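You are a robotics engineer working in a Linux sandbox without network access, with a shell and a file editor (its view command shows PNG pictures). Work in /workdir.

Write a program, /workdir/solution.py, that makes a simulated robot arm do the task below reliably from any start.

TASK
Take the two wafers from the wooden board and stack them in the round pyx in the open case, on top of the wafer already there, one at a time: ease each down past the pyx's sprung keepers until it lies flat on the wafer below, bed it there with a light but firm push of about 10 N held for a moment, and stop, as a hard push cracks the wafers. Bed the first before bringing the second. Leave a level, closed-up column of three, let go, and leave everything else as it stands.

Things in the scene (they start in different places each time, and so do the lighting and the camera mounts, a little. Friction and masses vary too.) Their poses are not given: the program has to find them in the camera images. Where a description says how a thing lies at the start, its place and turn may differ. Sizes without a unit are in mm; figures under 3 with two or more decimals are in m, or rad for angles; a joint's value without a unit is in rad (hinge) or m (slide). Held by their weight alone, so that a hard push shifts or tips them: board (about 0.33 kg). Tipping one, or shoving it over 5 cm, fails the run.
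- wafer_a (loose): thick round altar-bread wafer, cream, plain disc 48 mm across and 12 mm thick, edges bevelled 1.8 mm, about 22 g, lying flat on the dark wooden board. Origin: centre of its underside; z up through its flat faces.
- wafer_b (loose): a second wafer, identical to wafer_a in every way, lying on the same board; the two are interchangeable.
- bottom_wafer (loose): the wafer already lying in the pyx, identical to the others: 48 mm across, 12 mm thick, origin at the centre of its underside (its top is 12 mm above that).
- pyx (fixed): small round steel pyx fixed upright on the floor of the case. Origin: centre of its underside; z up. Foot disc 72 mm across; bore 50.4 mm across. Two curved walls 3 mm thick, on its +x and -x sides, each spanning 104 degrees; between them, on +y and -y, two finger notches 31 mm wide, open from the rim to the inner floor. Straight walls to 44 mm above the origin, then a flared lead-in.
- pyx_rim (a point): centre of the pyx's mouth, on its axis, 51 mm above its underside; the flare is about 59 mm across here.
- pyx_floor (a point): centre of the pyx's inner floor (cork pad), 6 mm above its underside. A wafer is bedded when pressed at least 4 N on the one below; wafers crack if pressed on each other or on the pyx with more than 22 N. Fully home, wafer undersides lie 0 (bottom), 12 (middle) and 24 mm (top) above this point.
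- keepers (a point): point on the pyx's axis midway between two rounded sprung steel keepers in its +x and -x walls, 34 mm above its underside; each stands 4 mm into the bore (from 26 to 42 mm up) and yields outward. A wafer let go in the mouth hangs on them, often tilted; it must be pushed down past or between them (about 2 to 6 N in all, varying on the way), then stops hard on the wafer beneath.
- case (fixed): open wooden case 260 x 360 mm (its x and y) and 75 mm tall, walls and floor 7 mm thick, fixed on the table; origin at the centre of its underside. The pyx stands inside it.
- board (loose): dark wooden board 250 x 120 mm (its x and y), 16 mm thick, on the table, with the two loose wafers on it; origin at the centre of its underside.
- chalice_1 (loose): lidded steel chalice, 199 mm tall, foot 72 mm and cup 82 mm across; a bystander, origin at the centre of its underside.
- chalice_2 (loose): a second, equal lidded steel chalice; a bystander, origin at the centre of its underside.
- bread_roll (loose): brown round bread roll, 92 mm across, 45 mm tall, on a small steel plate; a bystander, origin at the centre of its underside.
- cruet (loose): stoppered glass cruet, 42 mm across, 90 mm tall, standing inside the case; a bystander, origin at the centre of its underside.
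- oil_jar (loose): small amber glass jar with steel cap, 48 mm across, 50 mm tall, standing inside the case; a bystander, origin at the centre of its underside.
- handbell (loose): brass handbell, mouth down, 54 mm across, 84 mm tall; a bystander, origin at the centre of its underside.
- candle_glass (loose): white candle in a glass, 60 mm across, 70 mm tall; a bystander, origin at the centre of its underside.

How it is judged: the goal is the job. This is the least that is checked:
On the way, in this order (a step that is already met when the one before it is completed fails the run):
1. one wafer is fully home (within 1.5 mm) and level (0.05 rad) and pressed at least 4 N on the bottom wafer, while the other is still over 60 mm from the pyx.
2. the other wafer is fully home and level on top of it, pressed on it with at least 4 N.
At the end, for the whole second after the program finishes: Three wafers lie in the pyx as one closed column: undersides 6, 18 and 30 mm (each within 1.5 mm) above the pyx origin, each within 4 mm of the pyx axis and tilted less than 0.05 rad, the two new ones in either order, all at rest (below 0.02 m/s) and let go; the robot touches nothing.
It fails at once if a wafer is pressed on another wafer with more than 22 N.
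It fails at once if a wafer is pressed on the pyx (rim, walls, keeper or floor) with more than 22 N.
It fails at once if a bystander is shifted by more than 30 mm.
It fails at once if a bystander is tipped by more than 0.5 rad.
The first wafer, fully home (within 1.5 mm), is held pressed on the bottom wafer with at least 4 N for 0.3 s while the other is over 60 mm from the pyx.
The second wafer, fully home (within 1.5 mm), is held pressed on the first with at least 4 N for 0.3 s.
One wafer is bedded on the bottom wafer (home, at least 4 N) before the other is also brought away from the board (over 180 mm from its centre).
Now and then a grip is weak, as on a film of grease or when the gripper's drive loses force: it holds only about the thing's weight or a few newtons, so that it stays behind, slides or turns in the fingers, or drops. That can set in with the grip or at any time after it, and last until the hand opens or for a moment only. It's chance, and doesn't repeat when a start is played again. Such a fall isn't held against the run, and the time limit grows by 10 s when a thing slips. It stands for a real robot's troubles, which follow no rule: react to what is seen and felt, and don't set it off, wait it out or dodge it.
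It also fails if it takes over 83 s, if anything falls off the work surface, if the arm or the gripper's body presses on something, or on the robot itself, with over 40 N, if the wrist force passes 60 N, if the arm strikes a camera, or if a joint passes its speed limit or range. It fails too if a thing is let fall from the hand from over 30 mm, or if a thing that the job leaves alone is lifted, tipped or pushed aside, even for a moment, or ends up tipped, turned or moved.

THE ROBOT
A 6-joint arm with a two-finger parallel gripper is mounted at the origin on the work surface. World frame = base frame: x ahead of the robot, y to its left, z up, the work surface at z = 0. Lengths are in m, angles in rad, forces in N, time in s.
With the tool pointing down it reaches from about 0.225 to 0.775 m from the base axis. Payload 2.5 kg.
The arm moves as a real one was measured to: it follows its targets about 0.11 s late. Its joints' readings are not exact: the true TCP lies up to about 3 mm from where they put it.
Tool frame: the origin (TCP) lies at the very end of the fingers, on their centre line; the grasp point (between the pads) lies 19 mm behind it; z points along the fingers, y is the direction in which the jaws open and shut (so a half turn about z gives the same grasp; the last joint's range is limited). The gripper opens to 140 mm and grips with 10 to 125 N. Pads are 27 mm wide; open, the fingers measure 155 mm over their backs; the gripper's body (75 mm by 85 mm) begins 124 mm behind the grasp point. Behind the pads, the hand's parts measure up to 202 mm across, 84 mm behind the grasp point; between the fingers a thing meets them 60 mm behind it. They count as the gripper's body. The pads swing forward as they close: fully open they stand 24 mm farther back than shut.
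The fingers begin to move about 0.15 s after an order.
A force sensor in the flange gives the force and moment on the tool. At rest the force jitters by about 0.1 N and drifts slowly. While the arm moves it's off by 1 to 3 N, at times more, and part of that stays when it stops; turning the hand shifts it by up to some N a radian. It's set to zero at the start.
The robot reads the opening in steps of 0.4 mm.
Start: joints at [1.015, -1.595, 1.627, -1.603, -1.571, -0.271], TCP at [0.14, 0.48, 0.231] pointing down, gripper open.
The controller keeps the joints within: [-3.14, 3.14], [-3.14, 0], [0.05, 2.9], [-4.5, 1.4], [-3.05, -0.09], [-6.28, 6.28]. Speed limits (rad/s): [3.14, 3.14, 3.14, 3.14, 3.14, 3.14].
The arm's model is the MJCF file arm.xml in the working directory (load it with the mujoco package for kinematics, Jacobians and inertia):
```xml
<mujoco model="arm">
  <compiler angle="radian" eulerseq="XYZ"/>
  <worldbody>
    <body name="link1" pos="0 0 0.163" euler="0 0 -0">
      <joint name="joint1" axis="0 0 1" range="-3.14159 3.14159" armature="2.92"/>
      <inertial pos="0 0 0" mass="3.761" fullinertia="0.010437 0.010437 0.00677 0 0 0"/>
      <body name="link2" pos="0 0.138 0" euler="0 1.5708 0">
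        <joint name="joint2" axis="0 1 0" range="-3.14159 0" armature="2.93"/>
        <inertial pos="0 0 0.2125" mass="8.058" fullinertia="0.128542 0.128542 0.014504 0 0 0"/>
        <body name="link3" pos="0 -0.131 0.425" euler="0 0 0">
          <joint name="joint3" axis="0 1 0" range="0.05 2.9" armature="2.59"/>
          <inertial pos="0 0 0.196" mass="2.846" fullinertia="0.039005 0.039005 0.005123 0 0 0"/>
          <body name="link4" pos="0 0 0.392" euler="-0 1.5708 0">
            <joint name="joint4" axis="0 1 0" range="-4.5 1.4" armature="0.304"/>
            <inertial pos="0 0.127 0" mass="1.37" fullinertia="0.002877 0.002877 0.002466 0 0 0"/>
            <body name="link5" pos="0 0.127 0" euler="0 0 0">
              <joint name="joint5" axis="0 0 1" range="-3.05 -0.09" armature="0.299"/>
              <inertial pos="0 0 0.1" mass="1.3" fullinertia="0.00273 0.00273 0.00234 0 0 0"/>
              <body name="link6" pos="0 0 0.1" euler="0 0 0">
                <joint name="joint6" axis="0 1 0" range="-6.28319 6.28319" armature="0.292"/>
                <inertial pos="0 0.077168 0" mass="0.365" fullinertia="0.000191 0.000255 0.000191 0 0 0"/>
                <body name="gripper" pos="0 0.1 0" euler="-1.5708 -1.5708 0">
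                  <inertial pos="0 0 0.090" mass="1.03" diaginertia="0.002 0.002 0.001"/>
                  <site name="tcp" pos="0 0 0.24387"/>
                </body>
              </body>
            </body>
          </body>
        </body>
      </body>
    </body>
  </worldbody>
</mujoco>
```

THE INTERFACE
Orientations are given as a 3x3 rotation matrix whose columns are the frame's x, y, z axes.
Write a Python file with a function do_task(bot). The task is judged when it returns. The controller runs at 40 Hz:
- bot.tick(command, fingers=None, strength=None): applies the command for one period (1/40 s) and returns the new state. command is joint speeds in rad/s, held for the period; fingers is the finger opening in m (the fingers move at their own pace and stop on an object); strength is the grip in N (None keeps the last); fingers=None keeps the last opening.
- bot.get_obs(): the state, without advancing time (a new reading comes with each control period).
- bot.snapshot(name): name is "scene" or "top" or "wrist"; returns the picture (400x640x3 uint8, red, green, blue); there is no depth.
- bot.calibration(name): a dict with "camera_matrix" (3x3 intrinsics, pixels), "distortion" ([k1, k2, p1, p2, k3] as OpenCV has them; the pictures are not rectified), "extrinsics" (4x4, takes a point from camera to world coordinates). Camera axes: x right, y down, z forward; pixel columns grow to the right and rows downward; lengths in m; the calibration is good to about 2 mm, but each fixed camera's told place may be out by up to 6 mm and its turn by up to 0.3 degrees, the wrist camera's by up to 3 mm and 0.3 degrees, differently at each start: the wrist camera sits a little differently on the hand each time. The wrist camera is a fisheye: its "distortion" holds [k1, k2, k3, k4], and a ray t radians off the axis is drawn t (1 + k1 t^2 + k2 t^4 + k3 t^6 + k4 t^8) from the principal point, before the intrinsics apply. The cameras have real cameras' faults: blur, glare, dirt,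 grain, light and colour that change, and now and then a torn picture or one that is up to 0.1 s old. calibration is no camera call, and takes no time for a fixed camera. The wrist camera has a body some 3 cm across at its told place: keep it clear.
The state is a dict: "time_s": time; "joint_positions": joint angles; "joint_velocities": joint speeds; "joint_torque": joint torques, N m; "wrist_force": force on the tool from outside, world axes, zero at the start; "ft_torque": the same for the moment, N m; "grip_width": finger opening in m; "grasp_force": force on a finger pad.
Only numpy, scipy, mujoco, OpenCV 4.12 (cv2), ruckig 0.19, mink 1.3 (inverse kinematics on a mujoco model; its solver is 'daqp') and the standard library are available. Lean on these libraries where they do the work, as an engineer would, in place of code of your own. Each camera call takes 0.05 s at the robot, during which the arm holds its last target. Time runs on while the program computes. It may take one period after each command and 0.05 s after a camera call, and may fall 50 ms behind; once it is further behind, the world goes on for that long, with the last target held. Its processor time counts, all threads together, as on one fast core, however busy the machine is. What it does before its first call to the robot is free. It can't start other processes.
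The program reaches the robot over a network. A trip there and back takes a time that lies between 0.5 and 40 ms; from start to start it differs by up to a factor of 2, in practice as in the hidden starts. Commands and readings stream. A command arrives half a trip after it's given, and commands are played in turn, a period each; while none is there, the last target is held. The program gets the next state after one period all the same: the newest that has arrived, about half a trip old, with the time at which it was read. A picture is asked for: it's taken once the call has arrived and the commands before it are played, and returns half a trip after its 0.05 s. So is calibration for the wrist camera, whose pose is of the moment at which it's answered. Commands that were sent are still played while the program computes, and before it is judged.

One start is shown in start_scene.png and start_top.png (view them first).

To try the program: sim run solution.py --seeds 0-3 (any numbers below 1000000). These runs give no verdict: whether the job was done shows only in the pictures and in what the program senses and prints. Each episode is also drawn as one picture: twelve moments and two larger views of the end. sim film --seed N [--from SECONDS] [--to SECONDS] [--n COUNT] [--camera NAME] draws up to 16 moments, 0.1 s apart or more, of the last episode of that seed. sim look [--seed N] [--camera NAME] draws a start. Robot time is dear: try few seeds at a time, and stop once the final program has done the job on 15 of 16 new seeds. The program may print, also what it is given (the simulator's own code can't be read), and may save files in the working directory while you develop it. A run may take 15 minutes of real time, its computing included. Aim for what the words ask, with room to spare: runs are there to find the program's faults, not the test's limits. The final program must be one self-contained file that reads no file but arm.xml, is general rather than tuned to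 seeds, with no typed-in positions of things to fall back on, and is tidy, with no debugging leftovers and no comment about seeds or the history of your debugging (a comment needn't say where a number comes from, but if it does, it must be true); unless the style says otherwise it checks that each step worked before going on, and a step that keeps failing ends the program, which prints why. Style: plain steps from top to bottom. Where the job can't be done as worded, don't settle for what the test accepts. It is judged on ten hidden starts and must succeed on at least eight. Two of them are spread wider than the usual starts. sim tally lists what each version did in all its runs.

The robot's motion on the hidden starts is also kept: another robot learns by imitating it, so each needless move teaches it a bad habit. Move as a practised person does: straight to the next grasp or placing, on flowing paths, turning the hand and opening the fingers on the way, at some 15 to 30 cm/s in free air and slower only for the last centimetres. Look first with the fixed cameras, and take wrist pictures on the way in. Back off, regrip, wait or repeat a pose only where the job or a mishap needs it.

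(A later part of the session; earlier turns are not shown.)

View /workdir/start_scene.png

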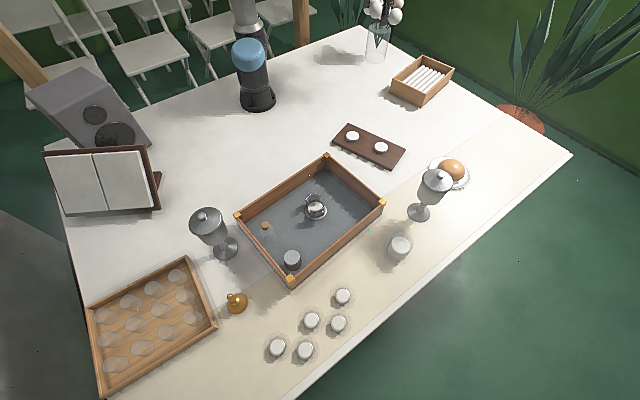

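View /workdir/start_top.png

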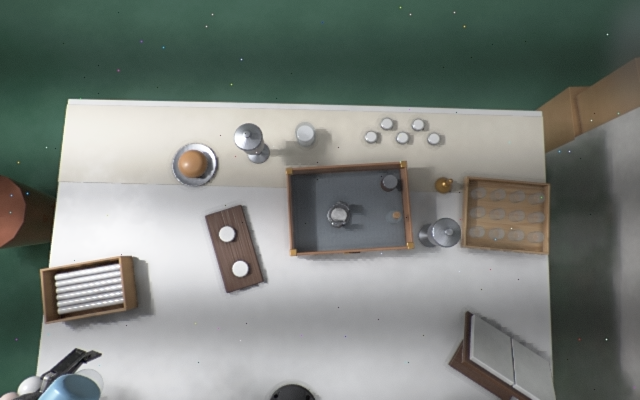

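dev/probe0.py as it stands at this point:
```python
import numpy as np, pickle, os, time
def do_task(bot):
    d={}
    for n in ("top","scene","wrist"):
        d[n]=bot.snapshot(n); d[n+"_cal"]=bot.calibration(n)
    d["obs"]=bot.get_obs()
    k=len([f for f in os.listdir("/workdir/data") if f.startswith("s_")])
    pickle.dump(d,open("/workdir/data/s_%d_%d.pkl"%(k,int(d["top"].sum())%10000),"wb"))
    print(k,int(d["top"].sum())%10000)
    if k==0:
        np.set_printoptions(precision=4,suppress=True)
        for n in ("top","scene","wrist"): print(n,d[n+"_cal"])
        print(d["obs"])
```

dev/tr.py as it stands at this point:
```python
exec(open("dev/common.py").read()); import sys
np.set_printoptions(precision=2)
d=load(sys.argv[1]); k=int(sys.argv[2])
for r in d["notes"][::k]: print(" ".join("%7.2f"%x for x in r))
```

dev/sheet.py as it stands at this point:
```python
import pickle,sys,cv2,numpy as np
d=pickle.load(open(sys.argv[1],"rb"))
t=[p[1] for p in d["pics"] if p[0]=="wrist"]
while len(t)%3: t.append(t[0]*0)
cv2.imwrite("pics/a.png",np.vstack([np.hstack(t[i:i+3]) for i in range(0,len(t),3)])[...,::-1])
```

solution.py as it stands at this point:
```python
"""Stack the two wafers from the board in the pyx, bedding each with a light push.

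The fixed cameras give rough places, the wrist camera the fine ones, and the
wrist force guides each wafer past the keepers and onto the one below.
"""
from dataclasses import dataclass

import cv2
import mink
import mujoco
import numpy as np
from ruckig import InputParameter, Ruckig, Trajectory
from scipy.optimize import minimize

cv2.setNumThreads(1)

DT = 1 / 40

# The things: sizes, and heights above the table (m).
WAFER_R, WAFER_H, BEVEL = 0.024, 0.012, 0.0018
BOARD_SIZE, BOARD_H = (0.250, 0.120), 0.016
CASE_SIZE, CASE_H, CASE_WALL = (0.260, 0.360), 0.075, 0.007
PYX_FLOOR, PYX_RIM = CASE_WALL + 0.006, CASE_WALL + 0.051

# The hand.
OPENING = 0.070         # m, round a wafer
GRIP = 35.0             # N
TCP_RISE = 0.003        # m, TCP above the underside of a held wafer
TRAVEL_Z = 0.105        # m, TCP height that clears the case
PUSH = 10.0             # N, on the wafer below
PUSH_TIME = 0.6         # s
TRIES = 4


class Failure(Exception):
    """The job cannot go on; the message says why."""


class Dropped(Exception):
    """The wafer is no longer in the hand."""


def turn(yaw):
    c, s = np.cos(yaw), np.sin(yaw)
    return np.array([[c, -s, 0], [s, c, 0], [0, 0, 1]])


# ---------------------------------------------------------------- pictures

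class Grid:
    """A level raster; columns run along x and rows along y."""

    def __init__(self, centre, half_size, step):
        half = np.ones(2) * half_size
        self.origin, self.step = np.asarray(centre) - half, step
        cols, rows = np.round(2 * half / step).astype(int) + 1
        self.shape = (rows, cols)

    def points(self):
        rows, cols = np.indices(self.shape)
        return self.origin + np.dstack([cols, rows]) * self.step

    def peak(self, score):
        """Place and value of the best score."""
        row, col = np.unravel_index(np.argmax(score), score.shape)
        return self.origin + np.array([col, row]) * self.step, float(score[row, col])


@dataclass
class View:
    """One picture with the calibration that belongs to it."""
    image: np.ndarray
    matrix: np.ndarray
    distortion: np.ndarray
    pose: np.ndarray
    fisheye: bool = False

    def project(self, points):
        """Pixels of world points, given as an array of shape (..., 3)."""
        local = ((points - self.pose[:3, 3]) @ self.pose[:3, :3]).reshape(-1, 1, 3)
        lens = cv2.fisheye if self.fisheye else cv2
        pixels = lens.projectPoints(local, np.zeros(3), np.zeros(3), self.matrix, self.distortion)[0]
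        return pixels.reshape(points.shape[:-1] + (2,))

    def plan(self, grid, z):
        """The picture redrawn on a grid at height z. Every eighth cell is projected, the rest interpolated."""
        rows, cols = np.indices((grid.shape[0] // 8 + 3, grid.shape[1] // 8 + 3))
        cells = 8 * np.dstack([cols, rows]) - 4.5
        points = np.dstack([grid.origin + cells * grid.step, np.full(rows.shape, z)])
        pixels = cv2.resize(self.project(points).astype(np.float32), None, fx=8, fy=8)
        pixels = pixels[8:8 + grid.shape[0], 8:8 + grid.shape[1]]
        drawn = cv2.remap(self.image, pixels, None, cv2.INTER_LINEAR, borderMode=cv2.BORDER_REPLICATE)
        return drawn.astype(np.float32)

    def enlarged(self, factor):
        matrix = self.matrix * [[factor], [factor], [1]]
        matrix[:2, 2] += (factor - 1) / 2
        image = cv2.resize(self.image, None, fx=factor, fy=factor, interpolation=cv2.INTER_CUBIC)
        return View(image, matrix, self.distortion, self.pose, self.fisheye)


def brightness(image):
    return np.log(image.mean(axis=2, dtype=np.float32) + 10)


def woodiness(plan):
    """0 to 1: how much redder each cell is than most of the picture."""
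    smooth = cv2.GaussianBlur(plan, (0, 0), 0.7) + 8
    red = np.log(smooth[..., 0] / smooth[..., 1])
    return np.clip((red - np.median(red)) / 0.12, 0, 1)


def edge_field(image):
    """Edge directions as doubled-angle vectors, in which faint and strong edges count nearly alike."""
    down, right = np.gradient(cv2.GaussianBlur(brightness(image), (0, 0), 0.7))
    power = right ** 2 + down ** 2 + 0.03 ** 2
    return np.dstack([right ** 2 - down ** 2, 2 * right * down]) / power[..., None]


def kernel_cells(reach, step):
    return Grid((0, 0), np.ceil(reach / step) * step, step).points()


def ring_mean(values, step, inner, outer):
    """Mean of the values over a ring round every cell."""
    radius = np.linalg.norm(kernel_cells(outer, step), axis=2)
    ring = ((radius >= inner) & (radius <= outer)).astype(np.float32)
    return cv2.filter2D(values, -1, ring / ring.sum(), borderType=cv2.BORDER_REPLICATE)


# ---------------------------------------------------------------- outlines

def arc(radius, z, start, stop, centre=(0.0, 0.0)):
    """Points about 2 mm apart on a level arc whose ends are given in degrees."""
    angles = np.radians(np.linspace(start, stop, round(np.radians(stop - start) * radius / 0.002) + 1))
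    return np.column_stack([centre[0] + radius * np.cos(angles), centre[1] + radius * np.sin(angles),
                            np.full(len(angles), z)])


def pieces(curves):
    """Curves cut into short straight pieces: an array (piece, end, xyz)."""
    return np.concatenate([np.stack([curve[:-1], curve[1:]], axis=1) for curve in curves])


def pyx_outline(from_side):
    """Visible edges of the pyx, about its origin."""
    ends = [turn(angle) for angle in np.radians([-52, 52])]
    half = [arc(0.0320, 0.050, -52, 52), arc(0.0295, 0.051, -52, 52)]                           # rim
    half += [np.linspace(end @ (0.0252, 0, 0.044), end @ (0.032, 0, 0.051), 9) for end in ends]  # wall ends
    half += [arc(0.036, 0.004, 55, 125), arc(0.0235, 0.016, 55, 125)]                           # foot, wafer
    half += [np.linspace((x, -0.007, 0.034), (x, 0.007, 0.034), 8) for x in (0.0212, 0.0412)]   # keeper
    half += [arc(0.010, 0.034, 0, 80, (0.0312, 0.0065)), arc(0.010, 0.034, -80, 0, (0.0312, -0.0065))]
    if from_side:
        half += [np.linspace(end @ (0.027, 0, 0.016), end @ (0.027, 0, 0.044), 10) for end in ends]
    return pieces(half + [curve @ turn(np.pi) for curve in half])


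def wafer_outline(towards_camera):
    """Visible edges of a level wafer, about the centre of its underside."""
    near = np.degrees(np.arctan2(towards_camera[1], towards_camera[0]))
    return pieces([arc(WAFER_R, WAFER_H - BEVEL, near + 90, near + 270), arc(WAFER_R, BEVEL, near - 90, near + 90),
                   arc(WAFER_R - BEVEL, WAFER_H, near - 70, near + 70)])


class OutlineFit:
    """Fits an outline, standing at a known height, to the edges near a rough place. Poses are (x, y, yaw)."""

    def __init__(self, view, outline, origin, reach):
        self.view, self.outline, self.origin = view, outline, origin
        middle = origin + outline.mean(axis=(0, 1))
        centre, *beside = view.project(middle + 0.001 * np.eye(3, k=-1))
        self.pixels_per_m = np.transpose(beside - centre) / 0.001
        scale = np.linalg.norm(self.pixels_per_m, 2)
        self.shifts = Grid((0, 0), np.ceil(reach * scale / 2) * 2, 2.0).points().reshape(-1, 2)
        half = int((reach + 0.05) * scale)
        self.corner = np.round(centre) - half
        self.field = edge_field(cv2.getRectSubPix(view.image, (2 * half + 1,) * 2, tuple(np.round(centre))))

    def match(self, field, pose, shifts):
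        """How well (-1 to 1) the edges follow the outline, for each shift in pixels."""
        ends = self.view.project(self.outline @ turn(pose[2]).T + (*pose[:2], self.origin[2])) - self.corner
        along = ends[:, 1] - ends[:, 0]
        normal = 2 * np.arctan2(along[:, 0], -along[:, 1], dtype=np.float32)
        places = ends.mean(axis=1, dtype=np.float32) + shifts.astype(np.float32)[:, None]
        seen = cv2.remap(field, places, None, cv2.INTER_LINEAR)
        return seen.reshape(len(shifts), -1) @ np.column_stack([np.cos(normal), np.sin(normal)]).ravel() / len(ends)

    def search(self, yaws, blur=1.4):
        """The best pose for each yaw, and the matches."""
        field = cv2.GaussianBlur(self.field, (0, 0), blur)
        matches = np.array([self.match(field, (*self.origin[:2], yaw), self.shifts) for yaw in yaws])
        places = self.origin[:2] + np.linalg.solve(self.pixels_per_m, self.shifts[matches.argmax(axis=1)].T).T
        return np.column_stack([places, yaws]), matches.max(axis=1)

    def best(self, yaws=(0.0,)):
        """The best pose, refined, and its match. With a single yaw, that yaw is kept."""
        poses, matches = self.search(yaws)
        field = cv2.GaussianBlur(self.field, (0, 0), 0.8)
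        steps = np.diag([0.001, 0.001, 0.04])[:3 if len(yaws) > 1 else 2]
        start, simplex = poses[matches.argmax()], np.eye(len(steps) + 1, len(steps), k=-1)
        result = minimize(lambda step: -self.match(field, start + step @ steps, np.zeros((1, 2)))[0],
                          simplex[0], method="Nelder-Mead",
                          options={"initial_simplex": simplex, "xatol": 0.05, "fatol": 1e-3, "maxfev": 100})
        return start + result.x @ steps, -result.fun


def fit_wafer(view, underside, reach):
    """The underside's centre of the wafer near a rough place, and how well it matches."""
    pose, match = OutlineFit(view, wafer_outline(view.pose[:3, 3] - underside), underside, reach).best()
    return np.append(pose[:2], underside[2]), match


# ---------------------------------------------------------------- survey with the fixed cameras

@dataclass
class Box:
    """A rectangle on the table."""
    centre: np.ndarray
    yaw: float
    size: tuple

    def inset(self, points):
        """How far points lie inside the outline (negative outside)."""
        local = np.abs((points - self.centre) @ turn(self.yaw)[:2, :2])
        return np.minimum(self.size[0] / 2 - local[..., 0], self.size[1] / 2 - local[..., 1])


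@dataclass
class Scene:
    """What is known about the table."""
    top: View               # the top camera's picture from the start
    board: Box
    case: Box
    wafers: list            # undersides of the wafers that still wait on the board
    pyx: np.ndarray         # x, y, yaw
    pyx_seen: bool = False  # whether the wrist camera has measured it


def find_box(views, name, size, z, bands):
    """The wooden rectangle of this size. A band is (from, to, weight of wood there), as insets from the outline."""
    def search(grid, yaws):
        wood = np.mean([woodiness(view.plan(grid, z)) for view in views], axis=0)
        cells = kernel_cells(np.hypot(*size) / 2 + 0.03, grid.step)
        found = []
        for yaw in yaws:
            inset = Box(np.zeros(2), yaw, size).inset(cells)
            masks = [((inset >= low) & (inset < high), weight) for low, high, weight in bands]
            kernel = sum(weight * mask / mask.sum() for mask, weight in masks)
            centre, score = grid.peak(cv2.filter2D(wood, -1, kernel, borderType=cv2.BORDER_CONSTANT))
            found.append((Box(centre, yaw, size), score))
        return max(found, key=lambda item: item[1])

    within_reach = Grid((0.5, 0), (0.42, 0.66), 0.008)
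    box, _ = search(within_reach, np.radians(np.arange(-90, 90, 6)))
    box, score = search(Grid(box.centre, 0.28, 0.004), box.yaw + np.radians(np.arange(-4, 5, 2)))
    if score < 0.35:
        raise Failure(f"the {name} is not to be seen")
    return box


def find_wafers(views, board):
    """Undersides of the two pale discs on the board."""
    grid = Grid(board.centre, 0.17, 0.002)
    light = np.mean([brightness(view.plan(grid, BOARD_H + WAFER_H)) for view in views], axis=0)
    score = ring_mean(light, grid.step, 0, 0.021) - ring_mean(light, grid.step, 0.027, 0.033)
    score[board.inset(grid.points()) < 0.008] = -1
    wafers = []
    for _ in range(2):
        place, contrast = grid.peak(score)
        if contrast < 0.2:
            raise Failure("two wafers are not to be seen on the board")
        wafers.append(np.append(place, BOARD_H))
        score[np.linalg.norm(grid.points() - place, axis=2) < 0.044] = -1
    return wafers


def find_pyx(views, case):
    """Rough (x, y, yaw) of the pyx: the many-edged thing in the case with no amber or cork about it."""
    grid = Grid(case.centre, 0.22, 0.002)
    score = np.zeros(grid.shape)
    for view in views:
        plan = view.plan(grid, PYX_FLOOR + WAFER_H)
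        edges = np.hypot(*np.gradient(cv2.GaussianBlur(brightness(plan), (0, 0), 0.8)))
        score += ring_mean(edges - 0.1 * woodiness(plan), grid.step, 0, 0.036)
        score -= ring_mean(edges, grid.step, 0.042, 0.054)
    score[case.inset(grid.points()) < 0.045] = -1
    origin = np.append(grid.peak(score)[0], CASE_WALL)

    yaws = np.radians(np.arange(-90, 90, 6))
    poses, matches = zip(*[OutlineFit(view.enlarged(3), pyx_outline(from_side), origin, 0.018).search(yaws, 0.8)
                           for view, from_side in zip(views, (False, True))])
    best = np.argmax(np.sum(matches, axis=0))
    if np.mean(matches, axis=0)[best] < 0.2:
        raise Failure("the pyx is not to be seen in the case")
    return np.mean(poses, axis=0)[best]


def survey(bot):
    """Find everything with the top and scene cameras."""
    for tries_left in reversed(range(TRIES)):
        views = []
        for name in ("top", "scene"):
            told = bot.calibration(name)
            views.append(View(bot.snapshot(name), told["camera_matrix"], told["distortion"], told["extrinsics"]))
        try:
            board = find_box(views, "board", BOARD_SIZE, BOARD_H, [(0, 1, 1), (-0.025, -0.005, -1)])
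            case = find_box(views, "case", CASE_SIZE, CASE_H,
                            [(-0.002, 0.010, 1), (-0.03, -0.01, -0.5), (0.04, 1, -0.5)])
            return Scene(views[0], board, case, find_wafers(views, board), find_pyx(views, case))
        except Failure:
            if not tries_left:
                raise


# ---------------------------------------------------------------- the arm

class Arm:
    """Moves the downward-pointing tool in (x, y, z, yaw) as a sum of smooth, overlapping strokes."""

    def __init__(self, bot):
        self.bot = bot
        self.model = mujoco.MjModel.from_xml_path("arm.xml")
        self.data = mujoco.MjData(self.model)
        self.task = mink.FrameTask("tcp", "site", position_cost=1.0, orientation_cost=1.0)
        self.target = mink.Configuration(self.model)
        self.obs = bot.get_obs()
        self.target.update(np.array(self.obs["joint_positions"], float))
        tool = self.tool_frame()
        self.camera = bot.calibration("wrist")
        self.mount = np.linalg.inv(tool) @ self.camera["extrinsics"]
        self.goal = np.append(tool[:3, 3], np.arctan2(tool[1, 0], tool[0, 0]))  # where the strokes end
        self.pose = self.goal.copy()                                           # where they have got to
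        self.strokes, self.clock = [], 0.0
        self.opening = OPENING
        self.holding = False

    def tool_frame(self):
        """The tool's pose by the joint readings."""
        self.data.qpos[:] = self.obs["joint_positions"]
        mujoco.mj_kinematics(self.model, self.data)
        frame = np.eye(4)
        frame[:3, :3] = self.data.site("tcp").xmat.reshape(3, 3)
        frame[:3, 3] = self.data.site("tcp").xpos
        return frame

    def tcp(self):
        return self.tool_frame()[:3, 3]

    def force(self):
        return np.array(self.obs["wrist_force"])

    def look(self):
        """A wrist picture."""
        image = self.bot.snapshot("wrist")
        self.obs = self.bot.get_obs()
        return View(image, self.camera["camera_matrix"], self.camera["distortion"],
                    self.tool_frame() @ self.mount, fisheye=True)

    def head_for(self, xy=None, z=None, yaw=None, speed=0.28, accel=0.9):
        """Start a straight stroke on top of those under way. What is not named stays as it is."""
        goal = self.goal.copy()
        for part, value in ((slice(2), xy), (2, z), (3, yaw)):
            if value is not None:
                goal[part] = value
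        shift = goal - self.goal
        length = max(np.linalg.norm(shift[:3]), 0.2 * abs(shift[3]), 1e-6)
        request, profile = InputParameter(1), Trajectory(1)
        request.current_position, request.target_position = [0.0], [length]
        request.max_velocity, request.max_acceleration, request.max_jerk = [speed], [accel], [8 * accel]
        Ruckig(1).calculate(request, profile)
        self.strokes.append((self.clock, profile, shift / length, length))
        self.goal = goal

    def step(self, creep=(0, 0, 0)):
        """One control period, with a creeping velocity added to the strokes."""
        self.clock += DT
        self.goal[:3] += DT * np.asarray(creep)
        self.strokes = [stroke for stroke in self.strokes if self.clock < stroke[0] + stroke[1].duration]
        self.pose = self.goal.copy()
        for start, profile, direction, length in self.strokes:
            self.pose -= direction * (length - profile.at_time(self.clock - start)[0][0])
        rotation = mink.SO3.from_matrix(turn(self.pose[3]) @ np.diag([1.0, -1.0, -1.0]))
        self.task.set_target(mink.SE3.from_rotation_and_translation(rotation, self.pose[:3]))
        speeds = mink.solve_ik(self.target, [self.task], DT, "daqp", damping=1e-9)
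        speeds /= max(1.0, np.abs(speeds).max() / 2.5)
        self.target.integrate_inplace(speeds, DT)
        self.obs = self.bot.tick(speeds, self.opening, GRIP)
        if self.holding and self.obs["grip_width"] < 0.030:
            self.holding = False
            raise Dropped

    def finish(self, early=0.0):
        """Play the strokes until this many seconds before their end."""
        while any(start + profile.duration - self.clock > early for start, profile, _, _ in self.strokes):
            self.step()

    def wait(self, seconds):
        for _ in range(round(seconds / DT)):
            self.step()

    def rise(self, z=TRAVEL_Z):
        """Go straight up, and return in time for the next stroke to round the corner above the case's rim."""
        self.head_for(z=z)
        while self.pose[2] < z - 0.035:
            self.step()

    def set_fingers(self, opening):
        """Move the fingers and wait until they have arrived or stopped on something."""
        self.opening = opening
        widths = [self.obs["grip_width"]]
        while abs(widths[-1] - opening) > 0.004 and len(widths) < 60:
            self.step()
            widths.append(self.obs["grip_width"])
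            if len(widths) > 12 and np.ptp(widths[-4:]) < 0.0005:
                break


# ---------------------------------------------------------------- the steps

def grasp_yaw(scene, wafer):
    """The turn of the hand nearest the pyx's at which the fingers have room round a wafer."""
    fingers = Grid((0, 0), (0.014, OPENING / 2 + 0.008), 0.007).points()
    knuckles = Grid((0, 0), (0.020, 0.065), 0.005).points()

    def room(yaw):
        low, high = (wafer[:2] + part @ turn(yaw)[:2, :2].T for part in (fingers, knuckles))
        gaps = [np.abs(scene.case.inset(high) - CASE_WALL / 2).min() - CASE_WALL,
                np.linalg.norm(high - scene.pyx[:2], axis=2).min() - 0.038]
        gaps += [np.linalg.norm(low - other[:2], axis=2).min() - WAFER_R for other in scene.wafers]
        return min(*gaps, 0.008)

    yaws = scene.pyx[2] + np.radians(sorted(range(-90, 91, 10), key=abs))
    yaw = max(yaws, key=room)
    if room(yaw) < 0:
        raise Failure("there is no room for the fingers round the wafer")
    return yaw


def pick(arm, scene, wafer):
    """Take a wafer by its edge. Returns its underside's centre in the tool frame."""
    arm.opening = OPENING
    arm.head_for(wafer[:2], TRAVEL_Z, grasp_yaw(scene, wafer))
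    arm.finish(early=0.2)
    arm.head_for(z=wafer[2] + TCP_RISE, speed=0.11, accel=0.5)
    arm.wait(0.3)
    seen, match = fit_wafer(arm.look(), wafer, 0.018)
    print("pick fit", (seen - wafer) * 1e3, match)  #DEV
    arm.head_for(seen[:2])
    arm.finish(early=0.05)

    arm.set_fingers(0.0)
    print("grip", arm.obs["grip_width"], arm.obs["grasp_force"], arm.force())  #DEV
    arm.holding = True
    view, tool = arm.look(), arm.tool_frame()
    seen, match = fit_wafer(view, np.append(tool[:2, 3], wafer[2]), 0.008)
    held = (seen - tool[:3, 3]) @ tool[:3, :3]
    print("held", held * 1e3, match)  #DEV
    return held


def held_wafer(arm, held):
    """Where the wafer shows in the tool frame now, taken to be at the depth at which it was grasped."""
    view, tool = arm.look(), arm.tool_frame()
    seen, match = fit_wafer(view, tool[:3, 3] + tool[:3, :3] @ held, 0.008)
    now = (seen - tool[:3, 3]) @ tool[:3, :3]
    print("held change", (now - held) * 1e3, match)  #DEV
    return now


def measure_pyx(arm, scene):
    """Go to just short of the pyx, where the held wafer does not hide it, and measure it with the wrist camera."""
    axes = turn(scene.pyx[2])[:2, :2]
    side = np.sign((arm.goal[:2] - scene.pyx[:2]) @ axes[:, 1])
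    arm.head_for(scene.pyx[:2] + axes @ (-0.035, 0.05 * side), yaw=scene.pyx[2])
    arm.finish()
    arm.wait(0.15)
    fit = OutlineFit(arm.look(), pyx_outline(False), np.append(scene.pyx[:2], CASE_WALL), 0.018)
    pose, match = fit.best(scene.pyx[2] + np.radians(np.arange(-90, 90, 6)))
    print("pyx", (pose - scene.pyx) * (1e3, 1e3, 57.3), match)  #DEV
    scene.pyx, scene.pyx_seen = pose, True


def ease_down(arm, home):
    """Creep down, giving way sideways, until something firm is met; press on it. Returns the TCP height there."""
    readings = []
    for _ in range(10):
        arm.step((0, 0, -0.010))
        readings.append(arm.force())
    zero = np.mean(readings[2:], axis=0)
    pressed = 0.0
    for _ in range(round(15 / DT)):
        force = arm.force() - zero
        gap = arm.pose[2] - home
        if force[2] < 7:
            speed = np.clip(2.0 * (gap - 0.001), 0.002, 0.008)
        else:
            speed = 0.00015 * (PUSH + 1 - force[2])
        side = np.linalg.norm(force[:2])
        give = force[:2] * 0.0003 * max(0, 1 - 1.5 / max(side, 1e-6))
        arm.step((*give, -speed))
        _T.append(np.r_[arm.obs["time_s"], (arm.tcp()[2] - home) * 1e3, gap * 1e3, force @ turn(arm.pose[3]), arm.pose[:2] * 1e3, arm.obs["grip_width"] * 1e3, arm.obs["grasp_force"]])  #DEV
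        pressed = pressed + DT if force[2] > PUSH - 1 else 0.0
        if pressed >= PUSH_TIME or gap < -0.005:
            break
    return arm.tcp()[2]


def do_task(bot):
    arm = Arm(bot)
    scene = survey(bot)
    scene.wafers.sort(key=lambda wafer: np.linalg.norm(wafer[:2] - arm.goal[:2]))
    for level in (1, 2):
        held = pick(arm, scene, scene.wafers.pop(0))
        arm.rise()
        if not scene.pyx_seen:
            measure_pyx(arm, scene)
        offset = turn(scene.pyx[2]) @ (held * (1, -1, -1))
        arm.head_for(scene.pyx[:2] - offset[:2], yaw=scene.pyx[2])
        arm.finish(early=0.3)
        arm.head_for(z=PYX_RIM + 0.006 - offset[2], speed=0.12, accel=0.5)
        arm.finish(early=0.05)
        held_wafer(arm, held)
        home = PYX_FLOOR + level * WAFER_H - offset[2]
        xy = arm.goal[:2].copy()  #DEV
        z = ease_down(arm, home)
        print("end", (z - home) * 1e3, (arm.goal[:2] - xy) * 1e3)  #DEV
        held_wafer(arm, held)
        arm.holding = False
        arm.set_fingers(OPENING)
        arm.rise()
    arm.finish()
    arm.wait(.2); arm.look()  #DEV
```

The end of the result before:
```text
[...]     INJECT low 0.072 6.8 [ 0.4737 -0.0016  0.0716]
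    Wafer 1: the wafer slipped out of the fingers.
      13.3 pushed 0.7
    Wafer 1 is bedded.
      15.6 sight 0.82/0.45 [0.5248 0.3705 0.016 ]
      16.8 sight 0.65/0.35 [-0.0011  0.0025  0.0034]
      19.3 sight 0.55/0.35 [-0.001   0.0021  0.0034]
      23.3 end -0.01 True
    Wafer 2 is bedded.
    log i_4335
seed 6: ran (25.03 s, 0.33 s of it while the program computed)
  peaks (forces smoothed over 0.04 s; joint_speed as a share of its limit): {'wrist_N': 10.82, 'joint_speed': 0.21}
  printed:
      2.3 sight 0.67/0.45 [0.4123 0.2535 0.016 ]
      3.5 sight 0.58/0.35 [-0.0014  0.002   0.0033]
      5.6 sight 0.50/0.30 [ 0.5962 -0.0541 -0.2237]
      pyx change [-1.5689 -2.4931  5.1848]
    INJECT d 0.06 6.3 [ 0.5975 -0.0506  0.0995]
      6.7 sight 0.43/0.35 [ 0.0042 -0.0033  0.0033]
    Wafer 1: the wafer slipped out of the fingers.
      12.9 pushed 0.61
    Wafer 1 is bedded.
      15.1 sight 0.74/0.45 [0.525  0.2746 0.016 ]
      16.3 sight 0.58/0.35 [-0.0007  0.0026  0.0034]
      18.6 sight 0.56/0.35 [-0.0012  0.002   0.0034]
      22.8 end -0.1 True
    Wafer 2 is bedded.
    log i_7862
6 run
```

```bash
cd /workdir; python dev/tr.py data/i_5041.pkl 8 | cut -c1-48,65-; echo; python dev/tr.py data/i_8183.pkl 16 | head -26| cut -c1-48,65-; python - <<'E'
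exec(open("dev/common.py").read())
t=[]
for f,idx in (("5963",[2,4,5]),("8183",[2,3,4])):
    d=load(f"data/i_{f}.pkl"); w=[p[1] for p in d["pics"] if p[0]=="wrist"]; t.append(np.hstack([w[i] for i in idx]))
cv2.imwrite("pics/a.png",np.vstack(t)[...,::-1])
for f in sorted(glob.glob("data/[abi]_*")):
    d=load(f); out=[];last=None
    for c,fi,s,o in d["ticks"]:
        st="weak" if (fi==0 and .04<o["grip_width"]<.05 and o["grasp_force"]<20) else ""
        if st!=last: out.append((round(o["time_s"],2),st)); last=st
    print(f,[(a[0],round(b[0]-a[0],2)) for a,b in zip(out,out[1:]) if a[1] and b[0]-a[0]>0.11])
E
```

View /workdir/pics/a.png

```text
   7.00   38.04   36.12    0.45   -0.67   -0.21   45.60   20.34   -0.04
   7.20   35.03   33.12   -0.23   -0.08    0.11   45.60   20.35    0.13
   7.40   32.03   30.12   -0.38    0.37   -0.15   45.60   20.35    0.13
   7.60   29.04   27.12   -0.88   -0.16   -0.32   45.60   20.34   -0.14
   7.80   26.04   24.12   -0.41   -0.36   -0.99   45.60   20.35   -0.64
   8.00   23.04   21.12   -0.89    0.53   -0.75   45.60   20.35   -0.56
   8.20   20.12   18.12   -0.83   -0.19    1.82   45.60   20.86    0.38
   8.40   17.24   15.12   -0.76    0.34    1.91   46.00   20.35    1.87
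   8.60   14.25   12.12   -0.91   -0.18    2.45   44.80   37.39    1.97
   8.80   11.36    9.26   -0.34   -0.38    3.63   44.80   37.22    2.80
   9.00    8.67    7.08   -0.11   -0.69    2.43   44.80   37.14    2.84
   9.20    6.64    5.48   -0.62   -0.13    2.43   44.80   37.11    2.42
   9.40    5.18    4.30   -0.69   -0.38    2.25   44.80   37.10    2.35
   9.60    4.12    3.43   -0.22   -0.74    2.44   44.80   37.10    2.38
   9.80    3.34    2.78    0.14   -0.46    1.67   44.80   37.09    2.12
  10.00    2.71    2.18    0.09   -0.32    2.39   44.80   37.08    2.01
  10.20    2.12    1.58   -0.23   -0.46    2.21   44.80   37.09    1.95
  10.40    1.50    0.98   -0.59   -0.40    1.66   44.80   37.11    1.73
  10.60    0.90    0.38   -0.84   -0.27    1.88   44.80   37.08    1.75
  10.80    0.28   -0.22   -0.78   -0.74    1.19   44.80   37.07    1.75
  11.00   -0.34   -0.82   -0.90   -0.02    1.08   44.80   37.04    1.75
  11.20   -0.98   -1.42   -0.77    0.07    1.21   44.80   37.01    1.75
  13.35   25.29   24.00   -0.17    0.41    0.82    0.00    0.00    0.43
  13.55   23.29   22.00   -0.00   -0.06    0.12    0.00    0.00    0.19
  13.75   21.29   20.00    0.02    0.45    0.10    0.00    0.00   -0.01
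  13.95   19.29   18.00    0.54    0.52   -0.09    0.00    0.00   -0.21
  14.15   17.30   16.00    0.07    0.16   -0.10    0.00    0.00    0.01
  14.35   15.29   14.00    0.08   -0.08   -0.46    0.00    0.00   -0.28
  14.55   13.29   12.00    0.22    0.46    0.22    0.00    0.00    0.04
  14.75   11.30   10.02    0.22    0.14   -0.14    0.00    0.00    0.07
  14.95    9.42    8.44    0.63   -0.04   -0.06    0.00    0.00   -0.02
  15.15    8.00    7.27    0.87   -0.52   -0.25    0.00    0.00   -0.22
  15.35    6.95    6.41    0.66   -0.45   -0.61    0.00    0.00   -0.42
  15.55    6.19    5.76    0.54   -0.43    0.64    0.00    0.32    0.19
  15.75    5.58    5.16    0.52   -0.45    0.53    0.00    0.00    0.34
  15.95    4.97    4.56    0.56   -0.47    0.44    0.00    0.00    0.47
  16.15    4.35    3.96    0.01   -0.20   -0.39    0.00    0.00    0.05
  16.35    3.75    3.36   -0.22   -0.90   -0.35    0.00    0.00    0.08
  16.55    3.15    2.76   -0.11   -0.73    0.19    0.00    0.00    0.08
  16.75    2.55    2.16    0.25   -0.40   -0.29    0.00    0.00    0.08
  16.95    1.95    1.56   -0.03   -0.47   -0.02    0.00    0.00    0.08
  17.15    1.35    0.96   -0.36   -0.38   -0.13    0.00    0.00    0.08
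  17.35    0.77    0.36   -0.44   -0.61    2.41    0.00    1.67    0.08
  17.55    0.65    0.06   -3.76   -1.74    9.04    0.00    4.73    0.08
  17.75    0.64    0.02   -3.40   -1.58    9.21    0.00    4.65    0.08
  17.95    0.64   -0.03   -2.56   -1.13    9.55    0.00    4.61    0.08
  24.68   24.92   23.00    0.09    0.55    0.50   47.20    4.84    0.15
  24.88   21.92   20.00    0.20    0.05    0.47   47.20    4.84    0.40
  25.07   18.92   17.00    0.05   -0.13    0.00   47.20    4.84    0.28
  25.27   15.92   14.00   -0.49   -0.40    0.01   47.20    4.84    0.14
  25.48   12.93   11.00   -0.36   -0.43    0.12   47.20    4.84    0.14
  25.68    9.98    8.37    0.57   -0.08   -0.01   47.20    4.84    0.18
  25.88    7.65    6.43    0.63    0.19    1.52   47.20    5.06    0.86
  26.07    5.93    5.00   -0.34    0.44    1.19   47.20    4.84    1.38
  26.27    4.64    3.94    0.30    0.65    0.93   47.20    4.85    1.24
  26.48    3.68    3.17   -0.25   -0.02    0.53   47.20    4.84    0.68
  26.68    2.99    2.56   -0.15   -0.02    0.90   47.20    4.84    0.81
  26.88    2.39    1.96   -0.70    0.25    0.86   47.20    4.84    0.93
  27.07    1.79    1.36   -0.86   -0.03    1.19   47.20    4.84    1.01
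  27.27    1.18    0.76   -0.18    0.50    1.63   47.20    4.85    1.29
  27.48    0.59    0.16   -0.08    0.00    1.82   47.20    4.84    1.41
  27.68   -0.01   -0.44   -0.32    0.13    1.64   47.20    4.84    1.41
  27.88   -0.61   -1.04    0.40   -0.21    1.43   47.20    4.85    1.41
  29.98   14.55   13.25   -0.20   -0.27    0.22    0.00    0.00    0.16
  30.18   12.55   11.25   -0.67    0.50    0.31    0.00    0.00    0.24
  30.38   10.54    9.37   -0.40    0.99   -0.34    0.00    0.00   -0.07
  30.57    8.87    7.95   -0.94    0.90    0.28   -0.00    0.40   -0.12
  30.77    7.74    6.91   -0.76    1.20    2.37   -0.00    1.12    1.56
  30.98    6.85    6.15   -0.61    1.23    2.38   -0.00    1.22    2.25
  31.18    6.18    5.54   -0.72    0.49    2.27   -0.00    1.43    2.22
  31.38    5.61    4.94   -0.22    0.25    2.47   -0.00    1.36    2.55
  31.57    4.98    4.34   -0.52   -0.34    2.44   -0.00    1.24    2.65
  31.77    4.37    3.74   -0.31   -0.10    2.12   -0.00    1.15    2.52
  31.98    3.75    3.14   -0.13   -0.24    2.35   -0.00    1.28    2.39
  32.17    3.12    2.54   -0.50   -0.65    1.99   -0.00    0.83    2.39
  32.38    2.49    1.94   -0.55   -0.25    1.47   -0.00    0.82    2.39
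  32.58    1.89    1.34   -1.00   -0.25    1.27   -0.00    0.85    2.39
  32.77    1.29    0.74   -0.39    0.17    1.71   -0.00    0.59    2.39
  32.98    0.75    0.14   -1.75   -0.59    4.84    0.00    2.84    2.39
  33.17    0.65   -0.12   -3.97   -1.41   10.44    0.00    5.17    2.39
  33.38    0.63   -0.21   -3.24   -0.98   11.33    0.00    5.44    2.39
  33.58    0.60   -0.28   -3.17   -0.59   11.27    0.00    5.61    2.39

  12.78   40.00   39.37    0.07   -0.52    0.10   44.40   34.59    0.02
  13.18   37.99   37.37   -0.05    0.07   -0.04   44.40   34.59    0.04
  13.57   36.00   35.37   -0.05    0.42    0.16   44.40   34.59    0.12
  13.97   33.99   33.37   -0.16    0.47    0.61   44.40   34.59    0.40
  14.38   31.99   31.37    0.37    0.01    0.25   44.40   34.63    0.34
  14.78   29.99   29.37   -0.87    0.34   -0.03   46.00   15.06    0.16
  15.18   28.00   27.37   -0.10   -0.22    0.56   46.00   15.06    0.26
  15.57   26.00   25.37    0.39   -0.25   -0.04   46.00   15.06    0.32
  15.97   23.99   23.37    0.79   -0.13    1.11   46.00   15.06    0.79
  16.38   21.99   21.37    0.51   -0.22    0.75   46.00   15.06    0.83
  16.77   20.15   19.37   -0.16   -0.63    2.25   46.00   15.22    1.83
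  17.18   18.18   17.37    0.17    0.14    2.67   46.40   15.06    2.52
  17.57   16.18   15.37   -0.07    0.12    2.36   46.40   15.06    2.50
  17.98   14.18   13.37    0.07    0.66    2.60   46.40   15.06    2.62
  18.38   12.18   11.37    1.01    0.13    3.15   46.40   15.06    2.87
  18.77   10.33    9.37    0.55   -0.07    3.72   44.80   37.28    2.95
  19.18    8.31    7.37    0.24   -0.00    3.53   44.80   37.29    3.00
  19.57    6.23    5.37    0.48   -0.31    2.98   44.80   37.21    3.00
  19.98    4.16    3.49    0.13    0.46    2.55   44.80   37.16    2.68
  20.38    2.72    2.23   -0.97    0.01    2.02   44.80   37.13    2.27
  20.77    1.52    1.03   -0.46   -0.20    2.16   44.80   37.13    2.09
  21.18    0.33   -0.17    0.00   -0.06    1.97   44.80   37.14    1.94
  21.57   -0.87   -1.37    0.14   -0.21    2.10   44.80   37.15    1.94
  23.93   23.54   22.25   -0.41    0.28    1.27    0.00    0.00    0.89
  24.32   19.54   18.25   -1.16    0.36    0.93    0.00    0.00    0.77
  24.73   15.54   14.25    0.16   -0.12    0.91    0.00    0.00    0.76
data/a_5963.pkl []
data/a_8183.pkl []
data/a_9377.pkl []
data/b_4335.pkl []
data/b_5041.pkl []
data/b_7012.pkl []
data/b_7766.pkl [(15.18, 5.45)]
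data/b_7780.pkl []
data/b_7862.pkl []
data/i_4335.pkl []
data/i_5041.pkl [(22.05, 5.97)]
data/i_5963.pkl []
data/i_7862.pkl []
data/i_8183.pkl [(14.47, 4.08)]
data/i_9377.pkl []
```

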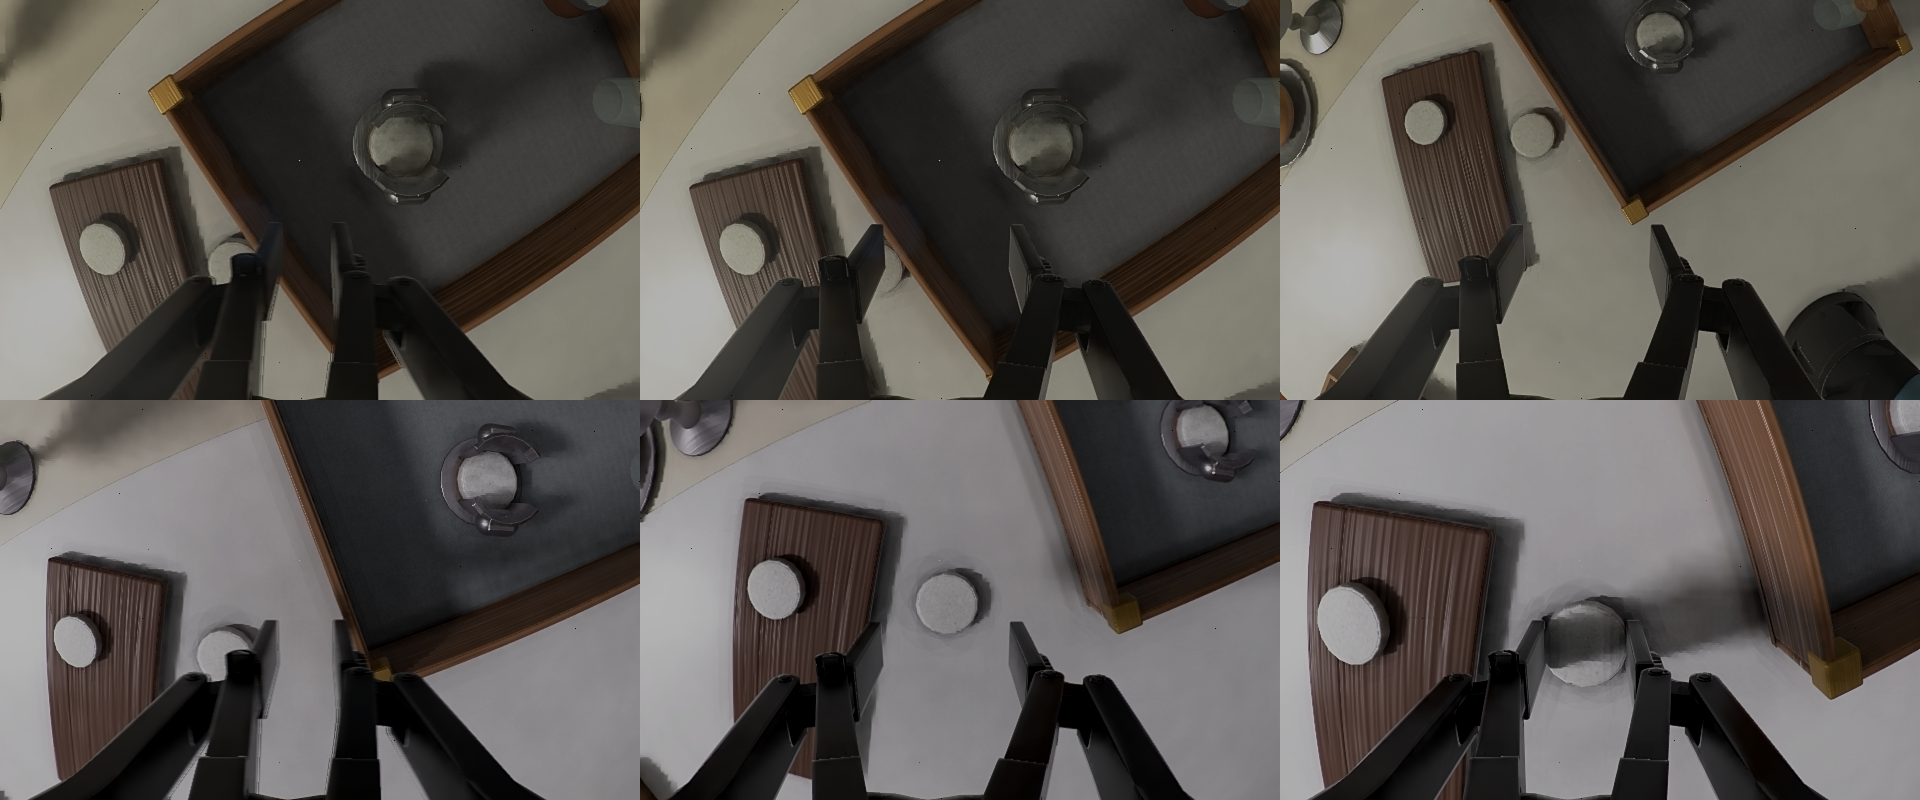

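```bash
cd /workdir; sim run dev/probe0.py --seeds 100-129 >/dev/null; cat > dev/t5.py <<'E'
src=open("dev/sol_dev.py").read()
src=src.replace("    if score < 0.35:","    LOG.append(score)\n    if score < 0.35:").replace("        if contrast < 0.2:","        LOG.append(contrast)\n        if contrast < 0.2:")
src=src.replace("    yaws = np.radians(np.arange(-90, 90, 6))\n    poses","    s2=score.copy(); s2[np.linalg.norm(grid.points()-origin[:2],axis=2)<.06]=-1; LOG.extend([score.max(),s2.max()])\n    yaws = np.radians(np.arange(-90, 90, 6))\n    poses").replace("    if np.mean(matches, axis=0)[best] < 0.2:","    LOG.append(np.mean(matches, axis=0)[best])\n    if np.mean(matches, axis=0)[best] < 0.2:")
exec(src); exec(open("dev/common.py").read())
np.set_printoptions(precision=3)
class B:
    def __init__(s,d): s.d=d
    def snapshot(s,n): return s.d[n]
    def calibration(s,n): return s.d[n+"_cal"]
t=[]
for f in sorted(glob.glob("data/s_*"),key=lambda f:int(f.split("_")[1]))[12:]:
    LOG=[]; d=load(f)
    try: s=survey(B(d))
    except Failure as e: print(f,e,LOG); continue
    print(f,np.array(LOG),s.pyx,s.case.inset(s.pyx[:2]).round(3),np.linalg.norm(s.wafers[0]-s.wafers[1]).round(3))
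    im=d["top"].copy()
    for w in s.wafers: cv2.circle(im,tuple(s.top.project(w).astype(int).tolist()),3,(255,0,0),-1)
    a=turn(s.pyx[2])[:,0]*.04; p=np.append(s.pyx[:2],.04)
    cv2.line(im,*[tuple(s.top.project(q).astype(int).tolist()) for q in (p-a,p+a)],(0,255,0))
    t.append(im[100:350,140:500])
while len(t)%5: t.append(t[0]*0)
cv2.imwrite("pics/a.png",np.vstack([np.hstack(t[i:i+5]) for i in range(0,len(t),5)])[...,::-1])
E
python dev/t5.py
```

View /workdir/pics/a.png

```text
data/s_12_2263.pkl [0.633 0.633 0.673 0.638 0.113 0.038 0.353] [ 0.449 -0.189  0.314] 0.112 0.094
data/s_13_2820.pkl [0.685 0.764 0.781 0.752 0.135 0.037 0.396] [ 0.437 -0.172 -0.105] 0.112 0.16
data/s_14_5353.pkl two wafers are not to be seen on the board [0.474164217710495, 0.7212180495262146, 0.19352340698242188, 0.474164217710495, 0.7212180495262146, 0.19352340698242188, 0.474164217710495, 0.7212180495262146, 0.19352340698242188, 0.474164217710495, 0.7212180495262146, 0.19352340698242188]
data/s_15_4735.pkl [0.737 0.815 0.699 0.682 0.143 0.012 0.408] [ 0.584 -0.176  0.   ] 0.124 0.094
data/s_16_1408.pkl [0.694 0.669 0.563 0.525 0.12  0.025 0.436] [ 0.458 -0.001 -0.209] 0.117 0.089
data/s_17_4890.pkl [0.759 0.699 0.839 0.735 0.104 0.071 0.368] [0.554 0.004 0.628] 0.126 0.079
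data/s_18_7445.pkl [0.755 0.844 1.021 0.991 0.148 0.041 0.411] [ 0.565 -0.129 -0.419] 0.105 0.113
data/s_19_7980.pkl two wafers are not to be seen on the board [0.5680491924285889, 0.8004774451255798, 0.23003911972045898, 0.1654825210571289, 0.5680491924285889, 0.8004774451255798, 0.23003911972045898, 0.1654825210571289, 0.5680491924285889, 0.8004774451255798, 0.23003911972045898, 0.1654825210571289, 0.5680491924285889, 0.8004774451255798, 0.23003911972045898, 0.1654825210571289]
data/s_20_3885.pkl [0.801 0.805 0.88  0.84  0.127 0.06  0.387] [ 0.51  -0.185  0.314] 0.11 0.133
data/s_21_517.pkl [0.694 0.683 0.599 0.587 0.1   0.054 0.375] [ 0.66  -0.185 -0.105] 0.123 0.124
data/s_22_2979.pkl two wafers are not to be seen on the board [0.5774425268173218, 0.5345275402069092, 0.1979842185974121, 0.5774425268173218, 0.5345275402069092, 0.1979842185974121, 0.5774425268173218, 0.5345275402069092, 0.1979842185974121, 0.5774425268173218, 0.5345275402069092, 0.1979842185974121]
data/s_23_6616.pkl [0.809 0.782 0.898 0.799 0.114 0.022 0.412] [ 0.585 -0.2    0.524] 0.115 0.113
data/s_24_3976.pkl [0.722 0.723 0.673 0.618 0.11  0.022 0.375] [ 0.49  -0.118 -0.524] 0.102 0.108
data/s_25_2328.pkl [0.726 0.723 0.634 0.597 0.092 0.026 0.379] [ 0.624 -0.216  0.105] 0.128 0.125
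data/s_26_7592.pkl [0.771 0.821 0.763 0.647 0.124 0.025 0.394] [ 0.513 -0.064 -0.314] 0.103 0.132
data/s_27_5265.pkl two wafers are not to be seen on the board [0.4919838309288025, 0.5758034586906433, 0.19474220275878906, 0.4919838309288025, 0.5758034586906433, 0.19474220275878906, 0.4919838309288025, 0.5758034586906433, 0.19474220275878906, 0.4919838309288025, 0.5758034586906433, 0.19474220275878906]
data/s_28_1930.pkl [0.749 0.714 0.82  0.778 0.103 0.034 0.359] [ 0.43  -0.151  0.314] 0.127 0.09
data/s_29_2893.pkl [0.747 0.738 0.837 0.787 0.092 0.034 0.387] [ 0.544 -0.201 -0.209] 0.128 0.095
data/s_30_3105.pkl [0.69  0.75  0.649 0.577 0.108 0.022 0.377] [ 0.615 -0.131  0.314] 0.129 0.105
data/s_31_322.pkl [0.629 0.741 0.633 0.615 0.097 0.029 0.381] [ 0.596 -0.144 -0.733] 0.117 0.085
data/s_32_80.pkl [0.81  0.719 0.999 0.933 0.112 0.048 0.32 ] [ 0.524 -0.153 -0.105] 0.126 0.118
data/s_33_529.pkl [0.706 0.767 0.643 0.602 0.124 0.025 0.359] [ 0.438 -0.011 -0.105] 0.115 0.112
data/s_34_1448.pkl [0.676 0.601 0.646 0.607 0.115 0.025 0.367] [ 0.591 -0.039 -0.628] 0.113 0.124
data/s_35_1874.pkl two wafers are not to be seen on the board [0.4698721468448639, 0.7496633529663086, 0.142486572265625, 0.4698721468448639, 0.7496633529663086, 0.142486572265625, 0.4698721468448639, 0.7496633529663086, 0.142486572265625, 0.4698721468448639, 0.7496633529663086, 0.142486572265625]
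data/s_36_1588.pkl two wafers are not to be seen on the board [0.5011840462684631, 0.673843264579773, 0.21556472778320312, 0.1398754119873047, 0.5011840462684631, 0.673843264579773, 0.21556472778320312, 0.1398754119873047, 0.5011840462684631, 0.673843264579773, 0.21556472778320312, 0.1398754119873047, 0.5011840462684631, 0.673843264579773, 0.21556472778320312, 0.1398754119873047]
data/s_37_294.pkl [0.782 0.882 0.648 0.615 0.105 0.03  0.388] [ 0.589 -0.005  0.209] 0.105 0.141
data/s_38_2452.pkl [0.767 0.827 0.622 0.59  0.12  0.022 0.388] [ 0.456 -0.141  0.628] 0.103 0.096
data/s_39_1405.pkl [0.732 0.818 0.72  0.544 0.071 0.028 0.363] [ 0.445 -0.008  0.628] 0.112 0.084
data/s_40_2877.pkl [0.67  0.719 0.597 0.547 0.111 0.012 0.365] [ 0.443 -0.123  0.   ] 0.115 0.123
data/s_41_4658.pkl two wafers are not to be seen on the board [0.49127888679504395, 0.7494989037513733, 0.1442403793334961, 0.49127888679504395, 0.7494989037513733, 0.1442403793334961, 0.49127888679504395, 0.7494989037513733, 0.1442403793334961, 0.49127888679504395, 0.7494989037513733, 0.1442403793334961]
```

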